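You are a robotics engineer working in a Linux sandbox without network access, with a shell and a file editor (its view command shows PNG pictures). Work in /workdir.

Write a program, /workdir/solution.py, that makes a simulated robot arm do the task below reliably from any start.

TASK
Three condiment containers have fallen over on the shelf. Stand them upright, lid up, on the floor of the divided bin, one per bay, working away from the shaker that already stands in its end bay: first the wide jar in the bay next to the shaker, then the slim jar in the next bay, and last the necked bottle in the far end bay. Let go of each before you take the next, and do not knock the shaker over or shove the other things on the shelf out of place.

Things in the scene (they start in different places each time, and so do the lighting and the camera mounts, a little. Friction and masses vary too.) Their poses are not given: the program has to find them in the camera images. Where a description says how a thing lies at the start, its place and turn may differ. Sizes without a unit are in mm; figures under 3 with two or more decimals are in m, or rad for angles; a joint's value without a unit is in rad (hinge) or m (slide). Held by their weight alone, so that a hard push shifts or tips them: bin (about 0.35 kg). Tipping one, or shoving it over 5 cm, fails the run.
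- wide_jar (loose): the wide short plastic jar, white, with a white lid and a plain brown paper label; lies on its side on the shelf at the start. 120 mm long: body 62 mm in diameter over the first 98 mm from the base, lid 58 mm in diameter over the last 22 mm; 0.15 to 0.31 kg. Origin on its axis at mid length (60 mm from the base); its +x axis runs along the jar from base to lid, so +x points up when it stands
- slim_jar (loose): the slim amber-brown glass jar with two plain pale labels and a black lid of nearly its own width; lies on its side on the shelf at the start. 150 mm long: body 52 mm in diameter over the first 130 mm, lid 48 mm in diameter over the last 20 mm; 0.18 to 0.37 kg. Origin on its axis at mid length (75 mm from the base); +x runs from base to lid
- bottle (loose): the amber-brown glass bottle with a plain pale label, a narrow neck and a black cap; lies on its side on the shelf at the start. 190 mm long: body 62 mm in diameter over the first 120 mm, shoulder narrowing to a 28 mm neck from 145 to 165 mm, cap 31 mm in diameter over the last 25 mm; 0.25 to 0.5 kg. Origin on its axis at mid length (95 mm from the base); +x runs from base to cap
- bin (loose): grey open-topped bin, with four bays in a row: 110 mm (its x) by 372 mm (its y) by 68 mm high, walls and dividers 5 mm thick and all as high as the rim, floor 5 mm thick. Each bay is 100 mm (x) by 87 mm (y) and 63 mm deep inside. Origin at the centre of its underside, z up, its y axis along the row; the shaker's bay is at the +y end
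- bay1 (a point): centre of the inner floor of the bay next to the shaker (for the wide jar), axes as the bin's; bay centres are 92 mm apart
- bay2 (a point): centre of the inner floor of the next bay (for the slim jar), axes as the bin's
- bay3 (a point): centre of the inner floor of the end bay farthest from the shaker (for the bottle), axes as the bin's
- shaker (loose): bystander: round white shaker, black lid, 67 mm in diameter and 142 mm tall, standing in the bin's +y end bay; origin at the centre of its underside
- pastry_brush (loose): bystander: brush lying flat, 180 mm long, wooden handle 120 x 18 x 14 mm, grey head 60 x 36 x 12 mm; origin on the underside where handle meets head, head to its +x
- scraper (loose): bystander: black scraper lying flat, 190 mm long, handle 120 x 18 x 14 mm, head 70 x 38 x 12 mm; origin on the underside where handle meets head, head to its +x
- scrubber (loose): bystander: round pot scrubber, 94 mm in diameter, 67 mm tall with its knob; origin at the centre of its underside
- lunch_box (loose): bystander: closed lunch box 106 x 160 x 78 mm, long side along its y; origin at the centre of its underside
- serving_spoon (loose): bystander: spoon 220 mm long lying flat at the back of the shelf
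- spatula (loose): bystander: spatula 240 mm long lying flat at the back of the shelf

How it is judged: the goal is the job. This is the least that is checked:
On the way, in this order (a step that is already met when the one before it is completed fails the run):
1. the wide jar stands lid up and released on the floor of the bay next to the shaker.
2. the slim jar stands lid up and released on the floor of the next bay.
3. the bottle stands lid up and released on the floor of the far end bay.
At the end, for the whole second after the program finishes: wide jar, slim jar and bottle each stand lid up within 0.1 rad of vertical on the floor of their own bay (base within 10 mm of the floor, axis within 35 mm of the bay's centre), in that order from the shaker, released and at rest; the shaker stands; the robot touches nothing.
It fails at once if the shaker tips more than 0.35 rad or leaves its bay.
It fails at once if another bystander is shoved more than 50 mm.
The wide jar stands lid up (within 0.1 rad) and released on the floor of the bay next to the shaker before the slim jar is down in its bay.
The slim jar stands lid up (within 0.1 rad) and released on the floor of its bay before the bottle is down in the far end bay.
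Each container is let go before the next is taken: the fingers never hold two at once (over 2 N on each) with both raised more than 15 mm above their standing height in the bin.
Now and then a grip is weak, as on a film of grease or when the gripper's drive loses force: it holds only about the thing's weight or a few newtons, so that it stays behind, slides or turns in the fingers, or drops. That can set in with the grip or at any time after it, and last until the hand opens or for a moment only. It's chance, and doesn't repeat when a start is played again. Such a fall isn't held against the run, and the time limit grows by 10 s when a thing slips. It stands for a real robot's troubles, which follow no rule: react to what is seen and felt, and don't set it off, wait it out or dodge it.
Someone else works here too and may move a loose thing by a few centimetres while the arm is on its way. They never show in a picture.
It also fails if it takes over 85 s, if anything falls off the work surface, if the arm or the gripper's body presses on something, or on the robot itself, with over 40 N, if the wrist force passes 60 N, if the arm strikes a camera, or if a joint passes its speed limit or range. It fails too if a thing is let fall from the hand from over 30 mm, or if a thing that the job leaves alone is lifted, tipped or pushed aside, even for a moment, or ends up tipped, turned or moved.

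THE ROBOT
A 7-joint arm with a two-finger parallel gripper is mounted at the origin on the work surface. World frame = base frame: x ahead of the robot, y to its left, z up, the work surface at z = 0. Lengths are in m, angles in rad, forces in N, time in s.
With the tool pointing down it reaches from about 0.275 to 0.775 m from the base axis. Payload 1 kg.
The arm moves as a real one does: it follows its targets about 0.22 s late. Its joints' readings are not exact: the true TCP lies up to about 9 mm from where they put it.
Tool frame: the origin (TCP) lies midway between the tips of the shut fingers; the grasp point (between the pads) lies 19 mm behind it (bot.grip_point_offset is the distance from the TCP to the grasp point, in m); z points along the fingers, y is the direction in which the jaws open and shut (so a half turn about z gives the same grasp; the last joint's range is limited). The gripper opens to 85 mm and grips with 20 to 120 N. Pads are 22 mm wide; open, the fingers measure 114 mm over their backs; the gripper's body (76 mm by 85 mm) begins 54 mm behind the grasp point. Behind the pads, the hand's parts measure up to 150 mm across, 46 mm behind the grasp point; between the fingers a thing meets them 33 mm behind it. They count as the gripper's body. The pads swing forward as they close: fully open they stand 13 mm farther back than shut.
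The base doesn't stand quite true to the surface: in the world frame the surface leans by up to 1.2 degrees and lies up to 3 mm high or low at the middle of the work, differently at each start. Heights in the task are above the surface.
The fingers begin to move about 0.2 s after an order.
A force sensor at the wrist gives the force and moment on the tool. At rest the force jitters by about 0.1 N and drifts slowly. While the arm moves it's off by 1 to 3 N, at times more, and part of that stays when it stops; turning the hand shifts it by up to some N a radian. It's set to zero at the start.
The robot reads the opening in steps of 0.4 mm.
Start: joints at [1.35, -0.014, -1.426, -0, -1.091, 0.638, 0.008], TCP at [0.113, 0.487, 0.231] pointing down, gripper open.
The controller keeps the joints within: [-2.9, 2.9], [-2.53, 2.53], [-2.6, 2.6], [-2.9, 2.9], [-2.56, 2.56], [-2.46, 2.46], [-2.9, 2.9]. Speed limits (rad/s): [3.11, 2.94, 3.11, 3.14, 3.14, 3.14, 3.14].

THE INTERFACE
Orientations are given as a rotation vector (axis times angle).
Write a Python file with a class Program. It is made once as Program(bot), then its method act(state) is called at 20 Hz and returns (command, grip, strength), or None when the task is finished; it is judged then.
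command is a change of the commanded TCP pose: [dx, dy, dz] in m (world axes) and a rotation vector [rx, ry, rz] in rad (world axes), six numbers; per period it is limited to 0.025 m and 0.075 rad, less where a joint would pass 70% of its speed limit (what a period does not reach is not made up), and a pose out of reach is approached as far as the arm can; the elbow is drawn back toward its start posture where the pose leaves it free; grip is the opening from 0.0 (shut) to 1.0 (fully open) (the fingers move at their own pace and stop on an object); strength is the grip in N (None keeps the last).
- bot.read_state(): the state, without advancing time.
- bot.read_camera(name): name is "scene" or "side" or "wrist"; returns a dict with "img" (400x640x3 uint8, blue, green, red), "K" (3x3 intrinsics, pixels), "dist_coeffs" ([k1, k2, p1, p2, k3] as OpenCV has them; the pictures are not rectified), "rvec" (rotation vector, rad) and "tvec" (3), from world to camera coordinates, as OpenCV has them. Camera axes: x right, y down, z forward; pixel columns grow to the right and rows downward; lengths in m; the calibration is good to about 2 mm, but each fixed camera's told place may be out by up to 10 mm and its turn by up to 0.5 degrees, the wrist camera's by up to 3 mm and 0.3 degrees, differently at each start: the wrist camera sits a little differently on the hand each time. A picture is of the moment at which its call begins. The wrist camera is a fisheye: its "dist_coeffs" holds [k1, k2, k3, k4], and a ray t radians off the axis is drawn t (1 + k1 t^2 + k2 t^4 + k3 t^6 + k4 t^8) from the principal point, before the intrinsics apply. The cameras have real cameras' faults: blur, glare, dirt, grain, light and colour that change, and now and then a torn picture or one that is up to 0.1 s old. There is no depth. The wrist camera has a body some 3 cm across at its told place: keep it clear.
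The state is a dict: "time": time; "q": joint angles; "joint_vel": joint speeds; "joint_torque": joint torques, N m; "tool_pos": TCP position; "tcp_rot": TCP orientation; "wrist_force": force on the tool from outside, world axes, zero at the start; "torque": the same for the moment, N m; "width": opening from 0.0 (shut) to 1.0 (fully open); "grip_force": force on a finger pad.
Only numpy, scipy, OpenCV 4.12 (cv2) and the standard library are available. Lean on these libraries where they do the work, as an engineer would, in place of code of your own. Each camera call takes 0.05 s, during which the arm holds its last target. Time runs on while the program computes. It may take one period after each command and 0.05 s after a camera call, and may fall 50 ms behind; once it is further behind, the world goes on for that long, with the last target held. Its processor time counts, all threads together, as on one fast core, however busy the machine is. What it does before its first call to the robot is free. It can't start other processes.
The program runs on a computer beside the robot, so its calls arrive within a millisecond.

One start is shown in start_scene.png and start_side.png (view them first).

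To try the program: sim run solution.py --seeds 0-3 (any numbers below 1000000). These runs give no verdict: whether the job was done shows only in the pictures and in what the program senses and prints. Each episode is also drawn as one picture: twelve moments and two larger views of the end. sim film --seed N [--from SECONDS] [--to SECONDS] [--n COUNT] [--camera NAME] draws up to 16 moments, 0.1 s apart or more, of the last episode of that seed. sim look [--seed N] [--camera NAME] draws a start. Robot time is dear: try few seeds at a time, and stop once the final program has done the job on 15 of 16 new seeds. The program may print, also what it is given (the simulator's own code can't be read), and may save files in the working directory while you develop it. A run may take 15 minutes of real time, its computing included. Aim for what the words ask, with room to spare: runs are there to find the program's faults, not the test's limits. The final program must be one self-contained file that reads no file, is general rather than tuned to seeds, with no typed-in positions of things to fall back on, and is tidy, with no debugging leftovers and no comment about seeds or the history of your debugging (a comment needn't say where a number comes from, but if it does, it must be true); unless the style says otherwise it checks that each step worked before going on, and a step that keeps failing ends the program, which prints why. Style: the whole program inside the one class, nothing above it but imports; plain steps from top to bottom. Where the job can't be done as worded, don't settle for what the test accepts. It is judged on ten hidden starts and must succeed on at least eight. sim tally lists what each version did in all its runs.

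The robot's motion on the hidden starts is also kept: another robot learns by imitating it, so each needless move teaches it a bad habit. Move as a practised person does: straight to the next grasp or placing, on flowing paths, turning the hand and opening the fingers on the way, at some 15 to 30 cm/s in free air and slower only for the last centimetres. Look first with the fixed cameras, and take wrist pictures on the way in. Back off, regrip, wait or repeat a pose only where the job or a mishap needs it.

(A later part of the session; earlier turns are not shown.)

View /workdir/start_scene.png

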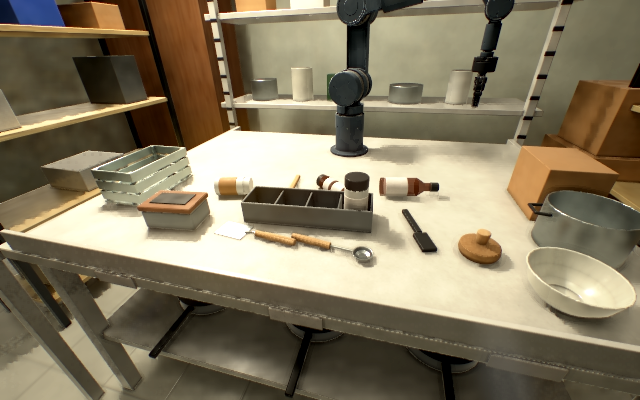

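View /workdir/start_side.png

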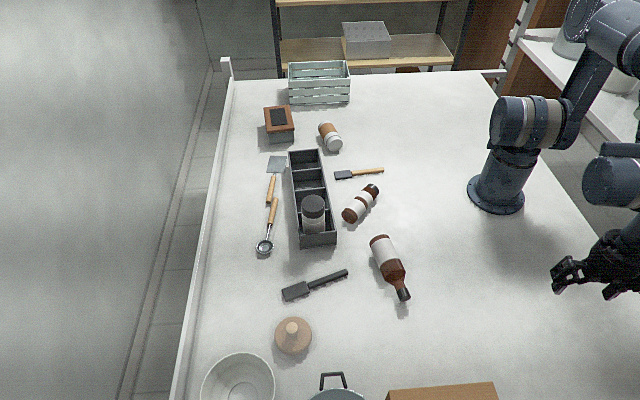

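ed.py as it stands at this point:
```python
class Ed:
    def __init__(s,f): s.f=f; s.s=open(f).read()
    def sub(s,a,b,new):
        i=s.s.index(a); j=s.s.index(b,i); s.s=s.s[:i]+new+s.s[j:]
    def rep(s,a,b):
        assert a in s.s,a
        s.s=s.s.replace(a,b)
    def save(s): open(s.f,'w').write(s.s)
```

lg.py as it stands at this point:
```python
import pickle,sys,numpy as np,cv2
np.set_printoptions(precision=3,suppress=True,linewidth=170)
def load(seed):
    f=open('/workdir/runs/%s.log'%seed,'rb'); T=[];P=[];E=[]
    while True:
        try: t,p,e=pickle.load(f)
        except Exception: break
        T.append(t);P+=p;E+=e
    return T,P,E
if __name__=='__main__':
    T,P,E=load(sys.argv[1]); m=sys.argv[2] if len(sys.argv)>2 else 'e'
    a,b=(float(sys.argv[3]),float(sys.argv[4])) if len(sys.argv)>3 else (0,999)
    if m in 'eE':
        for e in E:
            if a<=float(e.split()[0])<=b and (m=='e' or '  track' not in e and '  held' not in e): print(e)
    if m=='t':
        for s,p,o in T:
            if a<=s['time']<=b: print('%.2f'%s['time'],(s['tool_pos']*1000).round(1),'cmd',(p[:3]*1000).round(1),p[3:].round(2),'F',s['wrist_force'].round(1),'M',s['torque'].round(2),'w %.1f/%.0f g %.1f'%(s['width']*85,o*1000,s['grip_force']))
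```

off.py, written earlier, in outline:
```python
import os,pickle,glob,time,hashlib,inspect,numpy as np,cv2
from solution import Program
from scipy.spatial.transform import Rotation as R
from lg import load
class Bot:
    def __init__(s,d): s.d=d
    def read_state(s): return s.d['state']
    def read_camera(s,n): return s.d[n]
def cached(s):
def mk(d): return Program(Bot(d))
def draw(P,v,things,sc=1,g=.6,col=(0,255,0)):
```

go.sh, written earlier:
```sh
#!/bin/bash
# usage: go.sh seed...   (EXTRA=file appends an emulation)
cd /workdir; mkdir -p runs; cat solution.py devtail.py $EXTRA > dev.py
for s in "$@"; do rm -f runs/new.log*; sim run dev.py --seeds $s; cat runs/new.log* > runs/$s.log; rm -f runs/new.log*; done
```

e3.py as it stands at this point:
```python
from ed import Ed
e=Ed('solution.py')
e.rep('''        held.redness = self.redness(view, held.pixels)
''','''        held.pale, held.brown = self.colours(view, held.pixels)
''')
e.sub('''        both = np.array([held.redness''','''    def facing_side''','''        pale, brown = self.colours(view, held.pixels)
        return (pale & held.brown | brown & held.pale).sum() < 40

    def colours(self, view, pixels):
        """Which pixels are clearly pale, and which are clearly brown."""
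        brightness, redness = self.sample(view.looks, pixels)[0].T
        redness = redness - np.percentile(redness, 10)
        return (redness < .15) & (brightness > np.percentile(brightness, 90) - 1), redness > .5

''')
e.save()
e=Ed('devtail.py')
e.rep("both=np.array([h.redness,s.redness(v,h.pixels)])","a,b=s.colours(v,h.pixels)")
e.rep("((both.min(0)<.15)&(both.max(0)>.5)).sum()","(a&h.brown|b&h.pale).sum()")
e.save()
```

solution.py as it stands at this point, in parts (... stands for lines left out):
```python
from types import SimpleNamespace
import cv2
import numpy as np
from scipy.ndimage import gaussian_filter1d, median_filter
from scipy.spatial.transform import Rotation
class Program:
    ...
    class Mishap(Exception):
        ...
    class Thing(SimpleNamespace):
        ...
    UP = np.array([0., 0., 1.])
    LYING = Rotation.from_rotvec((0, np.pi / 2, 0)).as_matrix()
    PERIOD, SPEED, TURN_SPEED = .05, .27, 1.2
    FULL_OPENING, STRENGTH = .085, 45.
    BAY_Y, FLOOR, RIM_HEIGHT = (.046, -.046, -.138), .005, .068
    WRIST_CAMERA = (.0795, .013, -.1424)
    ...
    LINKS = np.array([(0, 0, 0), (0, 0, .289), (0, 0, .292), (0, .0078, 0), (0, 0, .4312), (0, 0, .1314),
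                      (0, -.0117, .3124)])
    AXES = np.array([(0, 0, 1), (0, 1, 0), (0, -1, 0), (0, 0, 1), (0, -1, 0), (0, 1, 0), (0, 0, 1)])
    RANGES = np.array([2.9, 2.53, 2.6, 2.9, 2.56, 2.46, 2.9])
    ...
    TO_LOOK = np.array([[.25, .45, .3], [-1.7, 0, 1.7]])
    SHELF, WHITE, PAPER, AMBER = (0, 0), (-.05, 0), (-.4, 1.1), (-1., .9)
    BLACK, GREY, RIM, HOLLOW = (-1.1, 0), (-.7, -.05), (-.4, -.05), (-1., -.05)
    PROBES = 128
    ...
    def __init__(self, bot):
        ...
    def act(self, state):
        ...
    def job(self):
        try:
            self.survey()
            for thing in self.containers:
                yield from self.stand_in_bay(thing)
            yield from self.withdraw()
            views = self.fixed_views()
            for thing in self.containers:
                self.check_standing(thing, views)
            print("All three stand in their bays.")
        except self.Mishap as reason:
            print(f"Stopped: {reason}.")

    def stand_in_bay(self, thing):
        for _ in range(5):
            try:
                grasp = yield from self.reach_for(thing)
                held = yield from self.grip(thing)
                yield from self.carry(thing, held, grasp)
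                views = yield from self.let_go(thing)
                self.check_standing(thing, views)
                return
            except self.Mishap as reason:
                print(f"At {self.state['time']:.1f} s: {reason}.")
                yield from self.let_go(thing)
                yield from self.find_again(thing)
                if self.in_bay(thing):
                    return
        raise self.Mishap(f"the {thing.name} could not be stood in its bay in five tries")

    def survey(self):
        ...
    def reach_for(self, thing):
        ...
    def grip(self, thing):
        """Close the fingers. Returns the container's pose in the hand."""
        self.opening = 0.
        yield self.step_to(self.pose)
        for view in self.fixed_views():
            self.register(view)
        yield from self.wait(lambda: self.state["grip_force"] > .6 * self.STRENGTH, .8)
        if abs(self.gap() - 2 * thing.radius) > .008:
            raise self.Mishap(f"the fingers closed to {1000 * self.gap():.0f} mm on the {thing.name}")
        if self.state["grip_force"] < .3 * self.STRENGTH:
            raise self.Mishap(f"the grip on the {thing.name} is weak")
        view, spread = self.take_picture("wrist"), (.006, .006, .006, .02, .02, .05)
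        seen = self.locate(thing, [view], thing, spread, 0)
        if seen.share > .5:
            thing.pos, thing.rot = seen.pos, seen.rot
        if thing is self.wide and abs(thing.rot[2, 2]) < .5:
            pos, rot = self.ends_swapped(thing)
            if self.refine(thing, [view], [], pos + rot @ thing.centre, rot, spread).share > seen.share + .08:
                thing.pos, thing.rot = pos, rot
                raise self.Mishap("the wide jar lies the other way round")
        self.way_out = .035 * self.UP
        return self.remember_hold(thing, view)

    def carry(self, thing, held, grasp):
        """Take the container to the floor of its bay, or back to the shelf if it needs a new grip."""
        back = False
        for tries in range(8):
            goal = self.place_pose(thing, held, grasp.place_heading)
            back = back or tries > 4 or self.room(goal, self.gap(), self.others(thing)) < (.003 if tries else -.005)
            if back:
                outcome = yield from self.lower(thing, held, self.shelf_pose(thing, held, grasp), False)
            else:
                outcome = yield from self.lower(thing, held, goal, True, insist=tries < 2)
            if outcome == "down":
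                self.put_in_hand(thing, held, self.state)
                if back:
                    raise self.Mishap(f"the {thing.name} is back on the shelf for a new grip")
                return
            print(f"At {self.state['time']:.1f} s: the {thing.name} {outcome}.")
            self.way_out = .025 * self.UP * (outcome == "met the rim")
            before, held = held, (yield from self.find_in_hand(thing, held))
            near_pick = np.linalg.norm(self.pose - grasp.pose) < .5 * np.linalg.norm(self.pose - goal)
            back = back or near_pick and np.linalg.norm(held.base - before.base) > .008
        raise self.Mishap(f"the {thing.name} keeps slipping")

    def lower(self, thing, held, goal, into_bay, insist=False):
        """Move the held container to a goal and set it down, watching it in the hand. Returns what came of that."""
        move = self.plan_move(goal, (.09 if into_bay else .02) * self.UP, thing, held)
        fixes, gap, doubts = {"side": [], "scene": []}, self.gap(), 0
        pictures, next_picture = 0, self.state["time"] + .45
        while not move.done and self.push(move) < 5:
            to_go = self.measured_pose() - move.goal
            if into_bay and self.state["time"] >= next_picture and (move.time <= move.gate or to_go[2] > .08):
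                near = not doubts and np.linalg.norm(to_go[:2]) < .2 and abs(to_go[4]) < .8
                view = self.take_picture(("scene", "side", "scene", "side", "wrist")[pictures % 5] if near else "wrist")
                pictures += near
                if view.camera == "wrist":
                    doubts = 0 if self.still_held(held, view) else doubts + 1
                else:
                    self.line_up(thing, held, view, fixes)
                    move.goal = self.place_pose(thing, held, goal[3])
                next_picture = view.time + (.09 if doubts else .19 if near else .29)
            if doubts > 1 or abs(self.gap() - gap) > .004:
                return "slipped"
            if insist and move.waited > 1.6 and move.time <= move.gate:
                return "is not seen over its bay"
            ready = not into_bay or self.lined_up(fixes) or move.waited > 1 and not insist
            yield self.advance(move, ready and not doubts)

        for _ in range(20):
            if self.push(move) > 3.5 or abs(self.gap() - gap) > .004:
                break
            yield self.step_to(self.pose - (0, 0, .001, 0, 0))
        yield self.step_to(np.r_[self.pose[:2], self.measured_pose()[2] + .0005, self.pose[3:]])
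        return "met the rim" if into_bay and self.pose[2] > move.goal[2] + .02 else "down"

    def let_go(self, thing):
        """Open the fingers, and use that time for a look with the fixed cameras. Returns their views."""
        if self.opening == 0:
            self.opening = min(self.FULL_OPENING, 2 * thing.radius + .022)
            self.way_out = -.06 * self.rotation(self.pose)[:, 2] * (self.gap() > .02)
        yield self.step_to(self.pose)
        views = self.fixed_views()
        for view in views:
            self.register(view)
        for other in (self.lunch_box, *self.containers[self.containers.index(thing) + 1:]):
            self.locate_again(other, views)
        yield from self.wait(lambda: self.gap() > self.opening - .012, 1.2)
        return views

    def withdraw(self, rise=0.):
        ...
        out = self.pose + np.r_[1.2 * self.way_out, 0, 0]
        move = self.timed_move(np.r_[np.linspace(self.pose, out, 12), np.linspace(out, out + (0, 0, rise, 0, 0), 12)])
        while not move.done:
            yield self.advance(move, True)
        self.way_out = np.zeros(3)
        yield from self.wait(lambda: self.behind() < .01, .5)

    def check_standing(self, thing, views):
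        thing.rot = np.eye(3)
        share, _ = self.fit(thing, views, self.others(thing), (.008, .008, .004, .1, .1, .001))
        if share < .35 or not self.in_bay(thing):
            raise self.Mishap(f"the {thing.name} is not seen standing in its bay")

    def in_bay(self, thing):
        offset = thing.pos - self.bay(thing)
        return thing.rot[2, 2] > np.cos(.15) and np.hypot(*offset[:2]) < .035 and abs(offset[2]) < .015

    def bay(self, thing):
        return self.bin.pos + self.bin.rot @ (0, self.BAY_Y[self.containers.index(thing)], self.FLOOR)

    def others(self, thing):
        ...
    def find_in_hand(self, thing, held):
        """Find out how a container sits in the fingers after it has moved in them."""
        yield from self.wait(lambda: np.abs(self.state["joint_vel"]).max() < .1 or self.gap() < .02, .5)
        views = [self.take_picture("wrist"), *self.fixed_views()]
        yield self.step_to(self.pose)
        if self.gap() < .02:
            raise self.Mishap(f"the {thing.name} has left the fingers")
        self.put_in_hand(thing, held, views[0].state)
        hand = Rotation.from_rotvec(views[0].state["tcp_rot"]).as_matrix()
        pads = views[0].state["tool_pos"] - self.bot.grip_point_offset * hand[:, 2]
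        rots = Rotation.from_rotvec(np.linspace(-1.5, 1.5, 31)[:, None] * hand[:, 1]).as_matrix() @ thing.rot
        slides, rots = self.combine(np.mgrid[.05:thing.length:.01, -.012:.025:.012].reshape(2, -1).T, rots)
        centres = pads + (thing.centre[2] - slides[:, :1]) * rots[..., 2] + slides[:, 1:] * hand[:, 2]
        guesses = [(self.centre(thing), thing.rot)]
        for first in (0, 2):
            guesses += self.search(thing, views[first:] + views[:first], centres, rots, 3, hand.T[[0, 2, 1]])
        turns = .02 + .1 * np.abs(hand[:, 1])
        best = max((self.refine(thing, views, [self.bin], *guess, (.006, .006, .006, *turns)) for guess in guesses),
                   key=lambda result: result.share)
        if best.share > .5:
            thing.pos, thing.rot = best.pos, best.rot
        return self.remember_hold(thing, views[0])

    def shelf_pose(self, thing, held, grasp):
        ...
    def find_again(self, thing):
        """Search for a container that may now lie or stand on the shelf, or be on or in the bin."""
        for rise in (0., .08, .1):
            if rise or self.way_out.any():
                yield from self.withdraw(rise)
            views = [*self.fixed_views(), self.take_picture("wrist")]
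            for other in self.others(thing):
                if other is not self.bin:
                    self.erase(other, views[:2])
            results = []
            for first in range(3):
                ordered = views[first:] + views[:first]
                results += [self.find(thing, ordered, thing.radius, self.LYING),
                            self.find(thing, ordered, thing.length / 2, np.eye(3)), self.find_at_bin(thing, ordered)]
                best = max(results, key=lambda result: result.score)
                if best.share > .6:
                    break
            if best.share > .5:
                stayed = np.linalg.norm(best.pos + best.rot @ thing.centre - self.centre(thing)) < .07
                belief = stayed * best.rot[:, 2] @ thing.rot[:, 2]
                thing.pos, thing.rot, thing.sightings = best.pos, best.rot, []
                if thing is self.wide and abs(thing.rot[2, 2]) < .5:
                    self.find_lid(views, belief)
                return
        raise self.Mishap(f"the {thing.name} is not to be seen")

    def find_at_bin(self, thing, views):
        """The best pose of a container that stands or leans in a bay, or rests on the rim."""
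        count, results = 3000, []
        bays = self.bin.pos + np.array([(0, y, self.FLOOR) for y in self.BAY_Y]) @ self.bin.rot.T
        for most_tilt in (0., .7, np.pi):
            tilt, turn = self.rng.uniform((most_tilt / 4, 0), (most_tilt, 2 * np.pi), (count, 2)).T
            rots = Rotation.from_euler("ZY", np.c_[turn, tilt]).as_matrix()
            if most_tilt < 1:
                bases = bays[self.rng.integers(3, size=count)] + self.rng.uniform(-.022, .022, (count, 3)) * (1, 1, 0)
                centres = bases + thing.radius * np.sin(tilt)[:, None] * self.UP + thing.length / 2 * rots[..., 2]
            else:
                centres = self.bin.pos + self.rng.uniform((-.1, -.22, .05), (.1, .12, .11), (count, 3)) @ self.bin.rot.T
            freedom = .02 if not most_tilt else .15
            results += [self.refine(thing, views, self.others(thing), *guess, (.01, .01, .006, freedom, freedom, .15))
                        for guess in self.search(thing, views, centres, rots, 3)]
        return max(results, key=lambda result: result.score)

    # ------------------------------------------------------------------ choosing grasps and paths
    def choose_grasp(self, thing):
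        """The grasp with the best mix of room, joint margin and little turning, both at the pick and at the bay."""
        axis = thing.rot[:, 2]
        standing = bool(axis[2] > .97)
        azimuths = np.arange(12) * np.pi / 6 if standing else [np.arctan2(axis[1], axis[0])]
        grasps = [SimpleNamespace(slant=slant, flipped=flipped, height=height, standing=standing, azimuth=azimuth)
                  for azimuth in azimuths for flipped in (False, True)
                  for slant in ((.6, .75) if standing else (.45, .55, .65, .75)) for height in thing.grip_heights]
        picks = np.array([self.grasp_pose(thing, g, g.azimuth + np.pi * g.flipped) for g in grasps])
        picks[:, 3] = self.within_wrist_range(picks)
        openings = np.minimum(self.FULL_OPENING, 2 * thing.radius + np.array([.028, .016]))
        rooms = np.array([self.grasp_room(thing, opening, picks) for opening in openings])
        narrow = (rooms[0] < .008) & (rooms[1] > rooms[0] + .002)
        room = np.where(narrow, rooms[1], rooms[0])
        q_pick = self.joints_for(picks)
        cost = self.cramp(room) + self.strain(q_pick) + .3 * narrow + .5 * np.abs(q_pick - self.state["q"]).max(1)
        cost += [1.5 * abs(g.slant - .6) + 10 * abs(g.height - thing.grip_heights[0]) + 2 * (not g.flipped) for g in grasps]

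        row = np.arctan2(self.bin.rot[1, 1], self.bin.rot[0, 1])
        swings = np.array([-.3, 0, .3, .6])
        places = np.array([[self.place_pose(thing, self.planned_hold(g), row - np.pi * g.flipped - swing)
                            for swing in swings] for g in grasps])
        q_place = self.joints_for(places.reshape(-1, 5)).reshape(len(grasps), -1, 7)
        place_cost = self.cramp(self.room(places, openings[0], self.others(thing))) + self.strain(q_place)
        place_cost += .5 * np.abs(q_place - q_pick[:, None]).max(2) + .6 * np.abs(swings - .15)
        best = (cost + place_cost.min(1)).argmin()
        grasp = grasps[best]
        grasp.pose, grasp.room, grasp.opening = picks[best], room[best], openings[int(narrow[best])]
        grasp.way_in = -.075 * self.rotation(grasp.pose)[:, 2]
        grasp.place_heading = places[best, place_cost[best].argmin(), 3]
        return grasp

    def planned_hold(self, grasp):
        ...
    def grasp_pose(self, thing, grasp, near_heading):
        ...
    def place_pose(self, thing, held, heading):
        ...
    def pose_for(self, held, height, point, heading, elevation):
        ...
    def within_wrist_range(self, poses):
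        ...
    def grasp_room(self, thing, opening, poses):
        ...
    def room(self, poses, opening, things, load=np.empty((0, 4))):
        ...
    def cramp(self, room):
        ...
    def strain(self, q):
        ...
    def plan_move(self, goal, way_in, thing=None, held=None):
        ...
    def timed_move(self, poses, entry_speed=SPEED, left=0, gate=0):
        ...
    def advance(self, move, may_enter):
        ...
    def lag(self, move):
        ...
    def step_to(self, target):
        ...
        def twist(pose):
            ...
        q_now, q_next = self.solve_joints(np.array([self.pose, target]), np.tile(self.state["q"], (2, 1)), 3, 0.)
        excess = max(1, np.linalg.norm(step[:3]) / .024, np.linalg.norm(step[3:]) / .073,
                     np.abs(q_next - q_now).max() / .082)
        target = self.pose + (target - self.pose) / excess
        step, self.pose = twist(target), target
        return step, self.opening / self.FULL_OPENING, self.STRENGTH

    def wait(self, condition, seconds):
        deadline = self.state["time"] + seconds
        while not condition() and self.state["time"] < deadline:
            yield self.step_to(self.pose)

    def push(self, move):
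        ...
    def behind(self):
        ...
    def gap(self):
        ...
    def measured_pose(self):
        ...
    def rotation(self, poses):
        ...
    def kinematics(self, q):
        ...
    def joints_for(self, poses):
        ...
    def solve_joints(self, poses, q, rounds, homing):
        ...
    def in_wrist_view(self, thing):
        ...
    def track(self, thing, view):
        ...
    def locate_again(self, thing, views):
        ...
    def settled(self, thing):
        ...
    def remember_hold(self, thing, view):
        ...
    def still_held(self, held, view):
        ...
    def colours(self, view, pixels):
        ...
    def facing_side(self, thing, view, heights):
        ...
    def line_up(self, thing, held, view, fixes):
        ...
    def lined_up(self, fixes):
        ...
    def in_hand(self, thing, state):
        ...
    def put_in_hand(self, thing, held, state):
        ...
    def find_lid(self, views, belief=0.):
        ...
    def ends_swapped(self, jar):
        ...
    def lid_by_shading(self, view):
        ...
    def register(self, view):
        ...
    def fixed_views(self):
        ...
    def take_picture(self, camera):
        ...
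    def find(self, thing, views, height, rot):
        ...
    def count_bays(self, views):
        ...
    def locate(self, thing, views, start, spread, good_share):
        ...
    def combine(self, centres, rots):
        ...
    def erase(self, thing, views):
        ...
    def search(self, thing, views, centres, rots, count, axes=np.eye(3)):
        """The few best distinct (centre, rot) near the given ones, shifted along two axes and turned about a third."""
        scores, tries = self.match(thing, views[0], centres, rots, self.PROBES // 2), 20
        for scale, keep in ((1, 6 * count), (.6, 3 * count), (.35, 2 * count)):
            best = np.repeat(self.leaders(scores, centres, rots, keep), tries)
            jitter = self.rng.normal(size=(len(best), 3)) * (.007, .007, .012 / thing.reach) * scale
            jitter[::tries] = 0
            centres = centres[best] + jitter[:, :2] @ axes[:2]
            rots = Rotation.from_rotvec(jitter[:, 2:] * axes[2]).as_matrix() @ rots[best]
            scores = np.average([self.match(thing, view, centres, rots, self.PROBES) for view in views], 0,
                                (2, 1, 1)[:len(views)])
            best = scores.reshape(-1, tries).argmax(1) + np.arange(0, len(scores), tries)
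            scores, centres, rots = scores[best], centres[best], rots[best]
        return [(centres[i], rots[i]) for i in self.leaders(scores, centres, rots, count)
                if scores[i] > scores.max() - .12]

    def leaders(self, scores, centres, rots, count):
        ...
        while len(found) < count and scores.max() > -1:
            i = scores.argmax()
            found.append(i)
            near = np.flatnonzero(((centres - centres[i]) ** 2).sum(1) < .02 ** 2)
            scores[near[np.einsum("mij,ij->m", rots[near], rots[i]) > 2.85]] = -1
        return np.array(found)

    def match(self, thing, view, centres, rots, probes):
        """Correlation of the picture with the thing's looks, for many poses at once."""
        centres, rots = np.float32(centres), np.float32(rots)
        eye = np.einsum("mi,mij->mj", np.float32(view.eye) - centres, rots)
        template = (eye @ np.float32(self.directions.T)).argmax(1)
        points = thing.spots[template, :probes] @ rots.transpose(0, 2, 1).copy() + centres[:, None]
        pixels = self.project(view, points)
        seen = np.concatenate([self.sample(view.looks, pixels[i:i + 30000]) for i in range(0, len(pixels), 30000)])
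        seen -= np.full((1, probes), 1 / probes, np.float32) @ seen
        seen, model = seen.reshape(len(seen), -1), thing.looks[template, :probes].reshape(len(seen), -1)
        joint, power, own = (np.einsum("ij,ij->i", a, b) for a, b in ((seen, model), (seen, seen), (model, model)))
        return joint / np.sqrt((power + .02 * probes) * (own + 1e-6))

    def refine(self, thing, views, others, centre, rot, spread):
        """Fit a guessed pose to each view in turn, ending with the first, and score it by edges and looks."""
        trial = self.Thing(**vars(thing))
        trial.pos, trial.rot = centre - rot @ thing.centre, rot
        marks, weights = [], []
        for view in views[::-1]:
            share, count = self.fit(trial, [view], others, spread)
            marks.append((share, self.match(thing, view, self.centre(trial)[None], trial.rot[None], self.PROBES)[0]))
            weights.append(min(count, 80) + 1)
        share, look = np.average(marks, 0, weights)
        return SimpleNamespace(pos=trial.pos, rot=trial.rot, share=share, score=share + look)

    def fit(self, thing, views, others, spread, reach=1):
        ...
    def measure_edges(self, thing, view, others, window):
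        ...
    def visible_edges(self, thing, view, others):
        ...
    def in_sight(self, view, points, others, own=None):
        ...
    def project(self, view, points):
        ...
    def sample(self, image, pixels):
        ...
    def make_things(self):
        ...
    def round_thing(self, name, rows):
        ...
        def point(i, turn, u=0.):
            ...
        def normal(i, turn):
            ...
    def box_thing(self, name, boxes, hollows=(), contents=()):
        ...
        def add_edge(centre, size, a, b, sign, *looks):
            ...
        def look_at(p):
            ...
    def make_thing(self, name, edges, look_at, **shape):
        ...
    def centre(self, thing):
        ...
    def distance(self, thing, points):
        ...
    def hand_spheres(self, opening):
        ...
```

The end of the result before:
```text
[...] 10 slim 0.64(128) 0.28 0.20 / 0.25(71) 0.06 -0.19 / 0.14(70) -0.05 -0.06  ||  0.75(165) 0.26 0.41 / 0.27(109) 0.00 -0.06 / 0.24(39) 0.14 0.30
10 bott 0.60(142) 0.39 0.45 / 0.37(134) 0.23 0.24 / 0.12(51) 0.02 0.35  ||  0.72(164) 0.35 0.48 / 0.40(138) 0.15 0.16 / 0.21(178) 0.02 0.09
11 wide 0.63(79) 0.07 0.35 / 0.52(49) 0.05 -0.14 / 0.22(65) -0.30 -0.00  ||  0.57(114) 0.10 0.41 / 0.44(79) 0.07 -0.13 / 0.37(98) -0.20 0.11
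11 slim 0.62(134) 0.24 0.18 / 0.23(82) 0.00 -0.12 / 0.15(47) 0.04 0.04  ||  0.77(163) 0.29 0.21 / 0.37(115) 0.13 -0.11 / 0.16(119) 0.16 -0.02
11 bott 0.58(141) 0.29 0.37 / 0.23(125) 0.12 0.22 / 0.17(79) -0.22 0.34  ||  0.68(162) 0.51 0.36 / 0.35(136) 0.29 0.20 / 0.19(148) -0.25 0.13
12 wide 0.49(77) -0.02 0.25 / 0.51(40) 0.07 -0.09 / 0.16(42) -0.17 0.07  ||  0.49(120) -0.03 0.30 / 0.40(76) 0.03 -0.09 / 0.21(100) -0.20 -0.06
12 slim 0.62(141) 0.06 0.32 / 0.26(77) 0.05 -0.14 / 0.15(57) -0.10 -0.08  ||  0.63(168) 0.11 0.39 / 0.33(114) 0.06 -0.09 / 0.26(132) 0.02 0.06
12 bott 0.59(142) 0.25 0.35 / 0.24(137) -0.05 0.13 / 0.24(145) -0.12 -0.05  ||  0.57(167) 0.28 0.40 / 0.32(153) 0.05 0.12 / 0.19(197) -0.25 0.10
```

```bash
cd /workdir && export OMP_NUM_THREADS=1 OPENBLAS_NUM_THREADS=1 && cat > e6.py <<'E'
from ed import Ed
e=Ed('solution.py')
e.rep('''            views = self.fixed_views()
            for thing in self.containers:
                self.check_standing(thing, views)
            print("All three stand in their bays.")
''','''            views = self.fixed_views()
            for thing in self.containers:
                if not (self.seen_standing(thing, views) or self.seen_standing(thing, self.fixed_views())):
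                    raise self.Mishap(f"the {thing.name} is no longer seen standing in its bay")
            print("All three stand in their bays.")
''')
e.sub('''                views = yield from self.let_go(thing)
                self.check_standing''','''        raise self.Mishap(f"the {thing.name} could not be stood''','''            except self.Mishap as reason:
                print(f"At {self.state['time']:.1f} s: {reason}.")
            views = yield from self.let_go(thing)
            if self.seen_standing(thing, views) or self.seen_standing(thing, self.fixed_views()):
                return
            yield from self.find_again(thing)
            if self.in_bay(thing):
                return
''')
e.sub('''    def check_standing''','''    def in_bay''','''    def seen_standing(self, thing, views):
        """Whether a container that was last known over its bay is seen standing on the floor there."""
        bay = self.bay(thing)
        if np.linalg.norm((thing.pos - bay)[:2]) > .05:
            return False
        trial = self.Thing(**vars(thing))
        trial.pos, trial.rot = bay + np.clip(thing.pos - bay, -.015, .015) * (1, 1, 0), np.eye(3)
        share, _ = self.fit(trial, views, self.others(thing), (.008, .008, .004, .1, .1, .001))
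        look = np.mean([self.match(trial, view, self.centre(trial)[None], trial.rot[None]) for view in views])
        if share + look < .5 or not self.in_bay(thing, trial):
            return False
        thing.pos, thing.rot = trial.pos, trial.rot
        return True

''')
e.rep('''    def in_bay(self, thing):
        offset = thing.pos - self.bay(thing)
        return thing.rot[2, 2] >''','''    def in_bay(self, thing, seen):
        offset = seen.pos - self.bay(thing)
        return seen.rot[2, 2] >''')
e.rep('if self.in_bay(thing):','if self.in_bay(thing, thing):')
e.rep('def match(self, thing, view, centres, rots, probes):','def match(self, thing, view, centres, rots, probes=PROBES):')
e.rep('self.match(thing, view, centres, rots, self.PROBES) for','self.match(thing, view, centres, rots) for')
e.rep('trial.rot[None], self.PROBES)[0]','trial.rot[None])[0]')
e.sub('''            before, held = held''','''        raise self.Mishap(f"the {thing.name} keeps slipping")''','''            before, held = held, (yield from self.find_in_hand(thing, held))
            poor = np.linalg.norm(held.base - before.base) > .008 or self.state["grip_force"] < .3 * self.STRENGTH
            near_pick = np.linalg.norm(self.pose - grasp.pose) < .5 * np.linalg.norm(self.pose - goal)
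            back = back or poor and near_pick
''')
e.sub('''    def lower(self''','''    def let_go''','''    def lower(self, thing, held, goal, into_bay, insist=False):
        """Move the held container to a goal and set it down, watching it in the hand. Returns what came of that."""
        move = self.plan_move(goal, (.09 if into_bay else .02) * self.UP, thing, held)
        fixes, gap, force = {"side": [], "scene": []}, self.gap(), self.state["grip_force"]
        doubts, pictures, next_picture = 0, 0, self.state["time"] + .45
        while not move.done and self.push(move) < 5:
            to_go = self.measured_pose() - move.goal
            nearly_down = move.time > move.gate and to_go[2] < .05
            if into_bay and self.state["time"] >= next_picture and (move.time <= move.gate or to_go[2] > .08):
                near = not doubts and np.linalg.norm(to_go[:2]) < .2 and abs(to_go[4]) < .8
                view = self.take_picture(("scene", "side", "scene", "side", "wrist")[pictures % 5] if near else "wrist")
                pictures += near
                if view.camera == "wrist":
                    doubts = 0 if self.still_held(held, view) else doubts + 1
                else:
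                    self.line_up(thing, held, view, fixes)
                    move.goal = self.place_pose(thing, held, goal[3])
                next_picture = view.time + (.09 if doubts else .19 if near else .29)
            loosened = into_bay and not nearly_down and self.state["grip_force"] < .3 * force - .5
            if doubts > 1 or loosened or abs(self.gap() - gap) > .004:
                yield self.stop_sinking()
                return "down" if nearly_down else "slipped"
            if insist and move.waited > 1.6 and move.time <= move.gate:
                return "is not seen over its bay"
            ready = not into_bay or self.lined_up(fixes) or move.waited > 1 and not insist
            yield self.advance(move, ready and not doubts)

        for _ in range(20):
            if self.push(move) > 3.5 or abs(self.gap() - gap) > .004:
                break
            yield self.step_to(self.pose - (0, 0, .001, 0, 0))
        yield self.stop_sinking()
        return "met the rim" if into_bay and self.pose[2] > move.goal[2] + .02 else "down"

''')
e.rep('''    def wait(self''','''    def stop_sinking(self):
        """A command that takes back the descent that the lagging arm has yet to make."""
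        return self.step_to(self.pose + (0, 0, max(0, self.measured_pose()[2] + .0005 - self.pose[2]), 0, 0))

    def wait(self''')
e.sub('''        yield from self.wait(lambda: np.abs(self.state["joint_vel"])''','''        hand = Rotation.from_rotvec(views[0].state''','''        yield from self.wait(lambda: np.abs(self.state["joint_vel"]).max() < .1 or self.gap() < .024, .5)
        views = [self.take_picture("wrist"), *self.fixed_views()] if self.gap() > .024 else []
        yield self.step_to(self.pose)
        self.put_in_hand(thing, held, self.state)
        if self.gap() < .024:
            raise self.Mishap(f"the {thing.name} has left the fingers")
''')
e.rep('(self.gap() > .02)','(self.gap() > .024)')
e.rep('''            for other in self.others(thing):
                if other is not self.bin:
                    self.erase(other, views[:2])
''','''            for view in views[:2]:
                self.register(view)
            for other in self.others(thing):
                if other is not self.bin:
                    self.erase(other, views[:2])
''')
e.rep("best = max(results, key=lambda result: result.score)\n                if best.share > .6","best = max(results, key=lambda result: result.share + result.score)\n                if best.share > .6")
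e.rep("return max(results, key=lambda result: result.score)\n\n    # ---","return max(results, key=lambda result: result.share + result.score)\n\n    # ---")
e.rep('belief = stayed * best.rot[:, 2] @ thing.rot[:, 2]','belief = best.rot[:, 2] @ (stayed * thing.rot[:, 2] + 2 * self.UP)')
e.rep('''                if thing is self.wide and abs(thing.rot[2, 2]) < .5:
                    self.find_lid(views, belief)''','''                if thing is self.wide:
                    self.find_lid(views, belief)''')
e.rep('''        grasp.way_in = -.075''','''        if grasp.room < -.02:
            raise self.Mishap(f"there is no room to grip the {thing.name}")
        grasp.way_in = -.075''')
e.save()
e=Ed('devtail.py')
e.sub('    def check_standing','    def grip(','''    def seen_standing(s,t,views):
        r=Base.seen_standing(s,t,views)
        s.log('STAND' if r else 'NOTUP',t.name,'off',((t.pos-s.bay(t))@s.bin.rot*1000).round(1),t.rot[:,2],'shift',np.round(np.r_[s.camera_shift['side'],s.camera_shift['scene']]*1000)); return r
''')
e.save()
E
python e6.py; cp runs/14.log runs/14a.log; EXTRA=emu2.py ./go.sh 14; python lg.py 14 E
```

```text
seed 14: ran (38.87 s, 1.17 s of it while the program computed)
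  peaks (forces smoothed over 0.04 s; joint_speed as a share of its limit): {'wrist_N': 18.77, 'joint_speed': 0.47}
  printed:
    At 8.3 s: the wide jar slipped.
    At 8.9 s: the wide jar slipped.
    At 9.1 s: the wide jar has left the fingers.
    At 25.9 s: the slim jar slipped.
    At 26.5 s: the slim jar slipped.
    At 26.7 s: the slim jar has left the fingers.
    At 33.3 s: the bottle slipped.
    All three stand in their bays.
seed 14 drawn, picture: /workdir/pics/film_50_14.png
1 run
0.00 GRASP wide jar B 0.65 0.086 open 0.085 room 0.031 [ 0.519  0.295  0.014 -1.872 -0.65 ] place -1.791 cpu 0.055
0.00 MOVE [ 0.519  0.295  0.014 -1.872 -0.65 ] T 4.2 gate 3.199 top 0.231 cpu 0.035
5.11 CLOSE
5.51 GRIPPED 0.06 47.889 [69.3  0.  32.5] [-0.792 -0.    -0.61 ]
5.51 MOVE [ 0.706  0.073  0.077 -1.791  0.915] T 3.6 gate 2.271 top 0.251 cpu 0.04
7.96 WEAK [0.003 0.009 0.137]
8.06 WEAK [0.003 0.004 0.121]
8.11 WEAK [0.002 0.002 0.114]
8.16 WEAK [0.002 0.001 0.108]
8.26 WEAK [0.002 0.    0.097]
8.31 WEAK [0.001 0.001 0.091]
8.36 WEAK [0.    0.001 0.087]
8.56 INHAND [69.3  0.  32.5] [-0.792 -0.    -0.61 ] -> [70.1  0.  33. ] [-0.79  -0.    -0.613] [0.33, 0.32, 0.29, 0.27, 0.3, 0.29, 0.29]
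8.56 MOVE [ 0.704  0.073  0.082 -1.791  0.911] T 1.5 gate 0.162 top 0.173 cpu 0.04
8.56 WEAK [-0.002  0.002  0.086]
9.11 OPEN [ 0.704  0.074  0.171 -1.79   0.913] [ 0.704  0.073  0.171 -1.791  0.913]
9.81 NOTUP wide jar off [-0.1  0.9 89. ] [ 0.001 -0.002  1.   ] shift [ 2.  2.  7. 15. -5.  7.]
9.81 NOTUP wide jar off [-0.1  0.9 89. ] [ 0.001 -0.002  1.   ] shift [ 2.  2.  7. 15. -5.  7.]
9.81 FOUND wide jar [0.732 0.055 0.046] [-0.81  -0.056  0.584] [(1.25, 0.79), (1.15, 0.7), (0.97, 0.57), (0.79, 0.44), (0.76, 0.42), (0.68, 0.39)]
9.81 GRASP wide jar B 0.75 0.091 open 0.085 room -0.001 [ 0.66   0.05   0.08   0.069 -0.126] place -1.487 cpu 0.048
9.81 MOVE [ 0.66   0.05   0.08   0.069 -0.126] T 3.0 gate 2.032 top 0.183 cpu 0.048
13.84 CLOSE
14.24 GRIPPED 0.059 50.757 [65.8  0.  45.1] [-0.73  -0.    -0.683]
14.24 MOVE [ 0.688  0.062  0.078 -1.487  0.819] T 3.4 gate 2.055 top 0.213 cpu 0.039
18.14 OPEN [ 0.693  0.067  0.089 -1.486  0.818] [ 0.693  0.067  0.089 -1.487  0.819]
18.44 STAND wide jar off [0.1 1.2 1.3] [0.011 0.003 1.   ] shift [-5.  6. 16. 12. -6.  9.]
18.44 GRASP slim jar B 0.55 0.1 open 0.08 room 0.036 [ 0.426 -0.319  0.011  0.041 -0.55 ] place -1.48 cpu 0.052
18.44 MOVE [ 0.426 -0.319  0.011  0.041 -0.55 ] T 3.4 gate 2.441 top 0.133 cpu 0.032
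22.29 CLOSE
22.74 GRIPPED 0.05 46.482 [85.7 -0.  34.1] [-0.853  0.    -0.522]
22.74 MOVE [ 0.7   -0.021  0.099 -1.48   1.021] T 3.7 gate 2.368 top 0.197 cpu 0.04
25.54 WEAK [-0.037 -0.062  0.103]
25.59 WEAK [-0.033 -0.053  0.104]
25.69 WEAK [-0.023 -0.034  0.102]
25.74 WEAK [-0.019 -0.027  0.1  ]
25.79 WEAK [-0.015 -0.021  0.099]
25.89 WEAK [-0.007 -0.012  0.094]
25.94 WEAK [-0.005 -0.008  0.092]
25.99 WEAK [-0.004 -0.005  0.092]
26.24 INHAND [85.7 -0.  34.1] [-0.853  0.    -0.522] -> [82.6 -0.  34.9] [-0.849 -0.    -0.528] [0.35, 0.25, 0.34, 0.33, 0.37, 0.36, 0.3]
26.24 MOVE [ 0.697 -0.019  0.094 -1.48   1.015] T 1.6 gate 0.243 top 0.195 cpu 0.047
26.72 OPEN [ 0.696 -0.018  0.195 -1.481  1.019] [ 0.696 -0.018  0.194 -1.48   1.019]
27.37 NOTUP slim jar off [ -0.    0.8 100.7] [-0.001 -0.004  1.   ] shift [-7.  9. 12.  8. -3.  8.]
27.37 STAND slim jar off [-6.7 -2.5  1.1] [-0.025 -0.02   0.999] shift [-7.  9. 12.  8. -3.  8.]
27.37 GRASP bottle B 0.45 0.095 open 0.085 room 0.013 [ 0.538  0.048  0.013 -1.868 -0.456] place -2.084 cpu 0.064
27.37 MOVE [ 0.538  0.048  0.013 -1.868 -0.456] T 2.65 gate 1.657 top 0.195 cpu 0.032
30.32 CLOSE
30.72 GRIPPED 0.06 47.207 [87.4  0.  21.3] [-0.9    0.    -0.435]
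30.72 MOVE [ 0.717 -0.11   0.099 -2.084  1.121] T 3.25 gate 1.934 top 0.197 cpu 0.036
32.97 WEAK [-0.026  0.007  0.092]
33.57 INHAND [87.4  0.  21.3] [-0.9    0.    -0.435] -> [101.8  -0.   22.1] [-0.921  0.    -0.389] [0.47, 0.56, 0.34, 0.65, 0.39, 0.32]
33.57 MOVE [ 0.717 -0.109  0.111 -2.084  1.171] T 1.85 gate 0.509 top 0.206 cpu 0.04
36.02 OPEN [ 0.716 -0.109  0.114 -2.084  1.174] [ 0.716 -0.11   0.115 -2.084  1.171]
36.32 STAND bottle off [1.9 4.  2. ] [-0.018 -0.04   0.999] shift [-7.  6. 10.  7. -5.  6.]
37.47 STAND wide jar off [1.1 1.1 1. ] [-0.025  0.004  1.   ] shift [-7.  6. 10.  7. -5.  6.]
37.47 STAND slim jar off [-3.4 -5.5  1.7] [-0.033 -0.024  0.999] shift [-7.  6. 10.  7. -5.  6.]
37.47 STAND bottle off [3.7 8.1 0.5] [-0.017 -0.018  1.   ] shift [-7.  6. 10.  7. -5.  6.]
```

```bash
cd /workdir && sim film --seed 14 --from 8 --to 18.5 --n 16 --camera scene
```

```text
picture: /workdir/pics/part_0_14.png
```

View /workdir/pics/part_0_14.png

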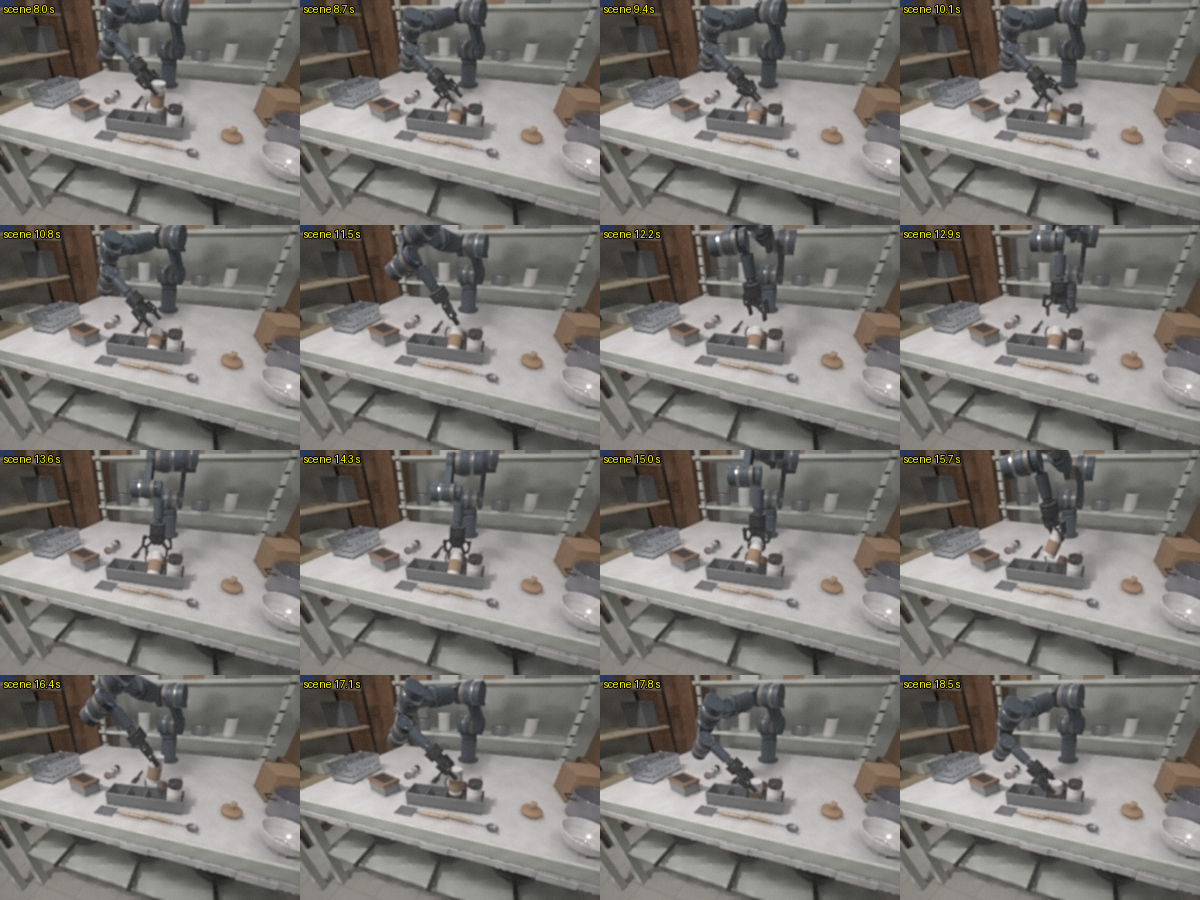

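```bash
cd /workdir && export OMP_NUM_THREADS=1 OPENBLAS_NUM_THREADS=1 && cat > tb3.py <<'E'
from off import *
import sys
both=len(sys.argv)>1
for f in sorted(glob.glob('data/s_*')):
    d=pickle.load(open(f,'rb')); res={}
    for k in range(3):
        P=mk(d); P.rng=np.random.default_rng(k); o=P.find
        def fi(t,v,*a):
            if both and t in (P.brush,P.scraper,P.lunch_box): v=P._v
            r=o(t,v,*a); res.setdefault(t.name,[]).append(np.r_[r.pos[:2],r.rot[0,0],r.share,r.score]); return r
        fv=P.fixed_views
        def fvv(): P._v=fv(); return P._v
        P.find=fi; P.fixed_views=fvv; P.survey()
    s=''
    for n in ('brush','scraper','scrubber','lunch box'):
        v=np.array(res[n]); s+=' %s (%.2f %.2f %+.1f) %.2f/%.2f%s'%(n[:5],*v[0,:3],v[:,3].min(),v[:,4].min(),' !!' if np.ptp(v[:,:2],axis=0).max()>.015 else '   ')
    print(f[-6:-4],s)
E
python tb3.py & python tb3.py b > b.txt; wait; echo; cat b.txt
```

```text
00  brush (0.49 -0.22 +1.0) 1.00/1.80    scrap (0.49 0.13 +1.0) 0.93/1.75    scrub (0.68 0.40 +1.0) 0.42/1.16    lunch (0.71 -0.37 -1.0) 0.77/1.62   
01  brush (0.46 -0.19 +1.0) 0.96/1.72    scrap (0.37 0.07 +1.0) 0.97/1.77    scrub (0.71 0.39 +1.0) 0.39/1.10    lunch (0.69 -0.36 -1.0) 0.95/1.81   
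02  brush (0.36 0.28 +0.8) 0.95/1.79    scrap (0.47 -0.11 +1.0) 0.97/1.70    scrub (0.66 0.39 +1.0) 0.42/1.21    lunch (0.73 -0.34 -1.0) 0.85/1.69   
03  brush (0.46 0.16 +1.0) 0.98/1.76    scrap (0.46 -0.15 +1.0) 0.90/1.69    scrub (0.69 0.39 +1.0) 0.43/1.16    lunch (0.67 -0.36 -1.0) 0.77/1.63   
04  brush (0.51 0.13 +1.0) 0.95/1.71    scrap (0.46 -0.18 +1.0) 0.92/1.62    scrub (0.68 0.41 +1.0) 0.43/1.22    lunch (0.70 -0.38 +1.0) 0.80/1.52   
05  brush (0.52 -0.16 +1.0) 1.00/1.72    scrap (0.46 0.17 +1.0) 0.90/1.70    scrub (0.65 0.35 +1.0) 0.45/1.20    lunch (0.70 -0.39 +1.0) 0.84/1.70   
06  brush (0.48 -0.17 +1.0) 0.93/1.66    scrap (0.45 0.18 +1.0) 0.95/1.75    scrub (0.69 0.43 +1.0) 0.40/1.20    lunch (0.68 -0.39 +0.9) 0.91/1.72   
07  brush (0.47 -0.15 +1.0) 0.97/1.74    scrap (0.45 0.14 +1.0) 0.85/1.62    scrub (0.65 0.35 +1.0) 0.44/1.21    lunch (0.69 -0.34 -1.0) 0.91/1.72   
08  brush (0.46 0.19 +1.0) 0.85/1.51    scrap (0.43 -0.19 +1.0) 0.90/1.60    scrub (0.68 0.34 +1.0) 0.43/1.15    lunch (0.67 -0.42 -1.0) 0.97/1.80   
09  brush (0.47 -0.14 +1.0) 0.98/1.74    scrap (0.40 0.18 +1.0) 0.95/1.71    scrub (0.63 0.38 +1.0) 0.41/1.12    lunch (0.65 -0.33 +1.0) 0.72/1.52   
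10  brush (0.44 -0.14 +1.0) 1.00/1.68    scrap (0.46 0.19 +1.0) 0.92/1.71    scrub (0.66 0.39 +1.0) 0.41/1.09    lunch (0.66 -0.38 -1.0) 0.98/1.86   
11  brush (0.48 0.13 +1.0) 0.90/1.64    scrap (0.47 -0.21 +1.0) 0.90/1.67    scrub (0.64 0.37 +1.0) 0.41/1.08    lunch (0.70 -0.41 -1.0) 0.99/1.83   
12  brush (0.48 0.13 +1.0) 0.82/1.53    scrap (0.48 -0.15 -1.0) 0.56/1.21 !! scrub (0.65 0.35 +1.0) 0.45/1.18    lunch (0.64 -0.35 -1.0) 0.72/1.32   
13  brush (0.47 0.19 +1.0) 0.98/1.79    scrap (0.49 -0.19 +1.0) 0.65/1.16    scrub (0.68 0.36 +1.0) 0.45/1.22    lunch (0.68 -0.39 -1.0) 0.98/1.83   
14  brush (0.46 0.15 +1.0) 0.94/1.63    scrap (0.45 -0.13 +1.0) 0.78/1.55    scrub (0.66 0.42 +1.0) 0.41/1.18    lunch (0.68 -0.36 +0.9) 0.89/1.70   
15  brush (0.47 -0.12 +1.0) 0.93/1.68    scrap (0.46 0.20 +1.0) 0.95/1.81    scrub (0.69 0.37 +1.0) 0.41/1.17    lunch (0.68 -0.37 +1.0) 0.80/1.60   
16  brush (0.49 0.14 +1.0) 0.90/1.57    scrap (0.52 -0.19 +1.0) 0.95/1.67    scrub (0.64 0.40 +1.0) 0.41/1.16    lunch (0.68 -0.37 -1.0) 0.97/1.78   
17  brush (0.47 -0.20 +0.9) 1.00/1.82    scrap (0.49 0.17 +1.0) 0.95/1.74    scrub (0.67 0.36 +1.0) 0.53/1.31    lunch (0.67 -0.40 +1.0) 0.87/1.71   
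18  brush (0.45 -0.10 +1.0) 0.83/1.55    scrap (0.50 0.19 +1.0) 0.82/1.60    scrub (0.65 0.40 +1.0) 0.39/1.17    lunch (0.68 -0.37 +0.9) 0.87/1.66   
19  brush (0.45 0.16 +1.0) 0.90/1.58    scrap (0.46 -0.21 +0.9) 0.98/1.73    scrub (0.71 0.38 +1.0) 0.38/1.07    lunch (0.70 -0.33 -1.0) 0.94/1.69   
20  brush (0.46 -0.20 +1.0) 0.93/1.64    scrap (0.48 0.13 +1.0) 0.90/1.70    scrub (0.66 0.35 +1.0) 0.42/1.14    lunch (0.70 -0.39 -1.0) 0.99/1.84   
21  brush (0.47 0.17 +1.0) 0.89/1.48    scrap (0.44 -0.14 +1.0) 0.91/1.74    scrub (0.67 0.41 +1.0) 0.37/1.12    lunch (0.68 -0.39 -1.0) 0.90/1.75   
22  brush (0.46 0.18 +1.0) 1.00/1.80    scrap (0.49 -0.17 +1.0) 0.85/1.60    scrub (0.64 0.42 +1.0) 0.39/1.15    lunch (0.70 -0.35 -1.0) 0.91/1.76   
23  brush (0.43 -0.11 +0.9) 0.99/1.70    scrap (0.49 0.12 +1.0) 0.95/1.79    scrub (0.70 0.42 +1.0) 0.41/1.08    lunch (0.68 -0.45 +1.0) 0.91/1.68   
24  brush (0.47 0.14 +1.0) 0.98/1.80    scrap (0.49 -0.16 +1.0) 0.97/1.78    scrub (0.68 0.35 +1.0) 0.42/1.18    lunch (0.64 -0.37 -1.0) 0.92/1.78   
25  brush (0.80 0.17 -0.3) 0.61/1.25    scrap (0.43 0.15 +1.0) 0.90/1.73    scrub (0.65 0.42 +1.0) 0.42/1.16    lunch (0.65 -0.42 +1.0) 0.89/1.64   
26  brush (0.45 -0.17 +1.0) 0.97/1.74    scrap (0.44 0.11 +1.0) 0.81/1.62    scrub (0.63 0.40 +1.0) 0.39/1.04    lunch (0.71 -0.36 -1.0) 0.99/1.86   
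27  brush (0.50 0.14 +1.0) 0.94/1.67    scrap (0.49 -0.17 +1.0) 0.93/1.71    scrub (0.66 0.40 +1.0) 0.42/1.16    lunch (0.68 -0.37 -1.0) 0.89/1.72   
28  brush (0.46 -0.12 +1.0) 0.95/1.62    scrap (0.45 0.13 +1.0) 0.80/1.62    scrub (0.67 0.41 +1.0) 0.42/1.16    lunch (0.67 -0.35 -1.0) 0.93/1.70   
29  brush (0.49 -0.16 +1.0) 0.93/1.62    scrap (0.46 0.20 +1.0) 0.78/1.58    scrub (0.67 0.43 +1.0) 0.30/1.01    lunch (0.67 -0.38 -1.0) 0.96/1.84   

00  brush (0.49 -0.22 +1.0) 0.94/1.67    scrap (0.49 0.13 +1.0) 0.83/1.55    scrub (0.68 0.40 +1.0) 0.42/1.16    lunch (0.71 -0.38 -1.0) 0.75/1.55   
01  brush (0.46 -0.19 +1.0) 0.66/1.33    scrap (0.37 0.07 +1.0) 0.86/1.44    scrub (0.71 0.39 +1.0) 0.39/1.10    lunch (0.69 -0.37 -1.0) 0.86/1.69   
02  brush (0.36 0.28 +0.8) 0.95/1.71    scrap (0.47 -0.11 +1.0) 0.71/1.34    scrub (0.66 0.39 +1.0) 0.42/1.21    lunch (0.73 -0.34 -1.0) 0.52/1.01 !!
03  brush (0.46 0.16 +1.0) 0.96/1.70    scrap (0.46 -0.15 +1.0) 0.70/1.35    scrub (0.69 0.39 +1.0) 0.43/1.16    lunch (0.67 -0.37 +1.0) 0.70/1.51   
04  brush (0.51 0.13 +1.0) 0.96/1.70    scrap (0.46 -0.18 +1.0) 0.86/1.51    scrub (0.68 0.41 +1.0) 0.40/1.19    lunch (0.69 -0.38 -1.0) 0.65/1.37   
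05  brush (0.52 -0.16 +1.0) 0.95/1.63    scrap (0.46 0.17 +1.0) 0.63/1.29    scrub (0.65 0.35 +1.0) 0.45/1.20    lunch (0.70 -0.40 -1.0) 0.75/1.53   
06  brush (0.48 -0.17 +1.0) 0.91/1.57    scrap (0.45 0.18 +1.0) 0.93/1.70    scrub (0.69 0.43 +1.0) 0.40/1.20    lunch (0.68 -0.39 +0.9) 0.90/1.71   
07  brush (0.47 -0.15 +1.0) 0.97/1.73    scrap (0.45 0.13 +1.0) 0.86/1.47    scrub (0.65 0.35 +1.0) 0.44/1.21    lunch (0.69 -0.34 -1.0) 0.83/1.60   
08  brush (0.46 0.19 +1.0) 0.85/1.33    scrap (0.43 -0.19 +1.0) 0.79/1.33    scrub (0.68 0.34 +1.0) 0.43/1.15    lunch (0.67 -0.42 +1.0) 0.87/1.59   
09  brush (0.47 -0.14 +1.0) 0.66/1.33    scrap (0.40 0.19 +1.0) 0.91/1.66    scrub (0.63 0.38 +1.0) 0.41/1.11    lunch (0.65 -0.33 +1.0) 0.65/1.43   
10  brush (0.44 -0.14 +1.0) 0.93/1.55    scrap (0.46 0.19 +1.0) 0.92/1.64    scrub (0.66 0.39 +1.0) 0.41/1.09    lunch (0.66 -0.38 -1.0) 0.90/1.74   
11  brush (0.75 0.10 -0.1) 0.57/1.23 !! scrap (0.47 -0.21 +1.0) 0.60/1.23    scrub (0.64 0.37 +1.0) 0.41/1.08    lunch (0.70 -0.40 -1.0) 0.87/1.67   
12  brush (0.47 0.13 +1.0) 0.75/1.39    scrap (0.48 -0.15 -1.0) 0.55/1.11 !! scrub (0.65 0.35 +1.0) 0.45/1.18    lunch (0.64 -0.35 -1.0) 0.78/1.44   
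13  brush (0.47 0.19 +1.0) 0.95/1.70    scrap (0.49 -0.19 +1.0) 0.64/1.26 !! scrub (0.68 0.36 +1.0) 0.45/1.22    lunch (0.68 -0.39 -1.0) 0.90/1.73   
14  brush (0.46 0.15 +1.0) 0.66/1.25    scrap (0.45 -0.13 +1.0) 0.76/1.48    scrub (0.66 0.42 +1.0) 0.41/1.18    lunch (0.68 -0.36 +0.9) 0.78/1.56   
15  brush (0.47 -0.12 +1.0) 0.72/1.37    scrap (0.46 0.20 +1.0) 0.89/1.76    scrub (0.69 0.37 +1.0) 0.41/1.15    lunch (0.68 -0.37 +1.0) 0.60/1.34   
16  brush (0.80 -0.14 -0.3) 0.58/1.24    scrap (0.52 -0.19 +1.0) 0.88/1.51    scrub (0.64 0.40 +1.0) 0.41/1.16    lunch (0.68 -0.36 +1.0) 0.70/1.42   
17  brush (0.47 -0.20 +1.0) 0.91/1.67    scrap (0.49 0.17 +1.0) 0.94/1.67    scrub (0.67 0.36 +1.0) 0.53/1.31    lunch (0.67 -0.40 -1.0) 0.81/1.61   
18  brush (0.45 -0.10 +1.0) 0.73/1.37    scrap (0.50 0.19 +1.0) 0.63/1.31    scrub (0.65 0.40 +1.0) 0.39/1.17    lunch (0.68 -0.37 -0.9) 0.78/1.58   
19  brush (0.78 -0.07 -0.2) 0.58/1.23    scrap (0.46 -0.21 +0.9) 0.79/1.43    scrub (0.71 0.38 +1.0) 0.38/1.07    lunch (0.70 -0.33 -1.0) 0.80/1.51   
20  brush (0.46 -0.20 +1.0) 0.89/1.60    scrap (0.48 0.13 +1.0) 0.89/1.55    scrub (0.66 0.35 +1.0) 0.42/1.14    lunch (0.70 -0.39 -1.0) 0.80/1.54   
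21  brush (0.78 -0.12 -0.0) 0.49/1.09 !! scrap (0.44 -0.14 +1.0) 0.96/1.57    scrub (0.67 0.41 +1.0) 0.37/1.12    lunch (0.68 -0.39 -1.0) 0.95/1.79   
22  brush (0.46 0.18 +1.0) 1.00/1.77    scrap (0.49 -0.17 +1.0) 0.91/1.51    scrub (0.64 0.42 +1.0) 0.39/1.15    lunch (0.70 -0.35 -1.0) 0.87/1.65   
23  brush (0.43 -0.11 +0.9) 0.98/1.70    scrap (0.49 0.12 +1.0) 0.87/1.58    scrub (0.70 0.42 +1.0) 0.39/1.08    lunch (0.68 -0.45 +1.0) 0.92/1.71   
24  brush (0.81 -0.14 +0.0) 0.63/1.37    scrap (0.49 -0.16 +1.0) 0.68/1.39    scrub (0.68 0.35 +1.0) 0.42/1.18    lunch (0.64 -0.36 -1.0) 0.87/1.71   
25  brush (0.78 -0.10 -0.1) 0.66/1.32 !! scrap (0.43 0.15 +1.0) 0.92/1.69    scrub (0.65 0.42 +1.0) 0.42/1.16    lunch (0.65 -0.42 +1.0) 0.87/1.64   
26  brush (0.45 -0.17 +1.0) 0.86/1.53    scrap (0.44 0.11 +1.0) 0.69/1.42    scrub (0.63 0.40 +1.0) 0.38/1.04    lunch (0.71 -0.36 -1.0) 0.82/1.65   
27  brush (0.50 0.14 +1.0) 0.79/1.39    scrap (0.49 -0.17 +1.0) 0.73/1.33    scrub (0.66 0.40 +1.0) 0.42/1.16    lunch (0.68 -0.37 -1.0) 0.59/1.14 !!
28  brush (0.46 -0.12 +1.0) 0.93/1.60    scrap (0.45 0.13 +1.0) 0.92/1.75    scrub (0.67 0.41 +1.0) 0.42/1.16    lunch (0.67 -0.36 -1.0) 0.91/1.71   
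29  brush (0.49 -0.16 +1.0) 0.86/1.46    scrap (0.46 0.20 +1.0) 0.77/1.54    scrub (0.67 0.43 +1.0) 0.32/1.01    lunch (0.67 -0.39 -1.0) 0.93/1.77
```

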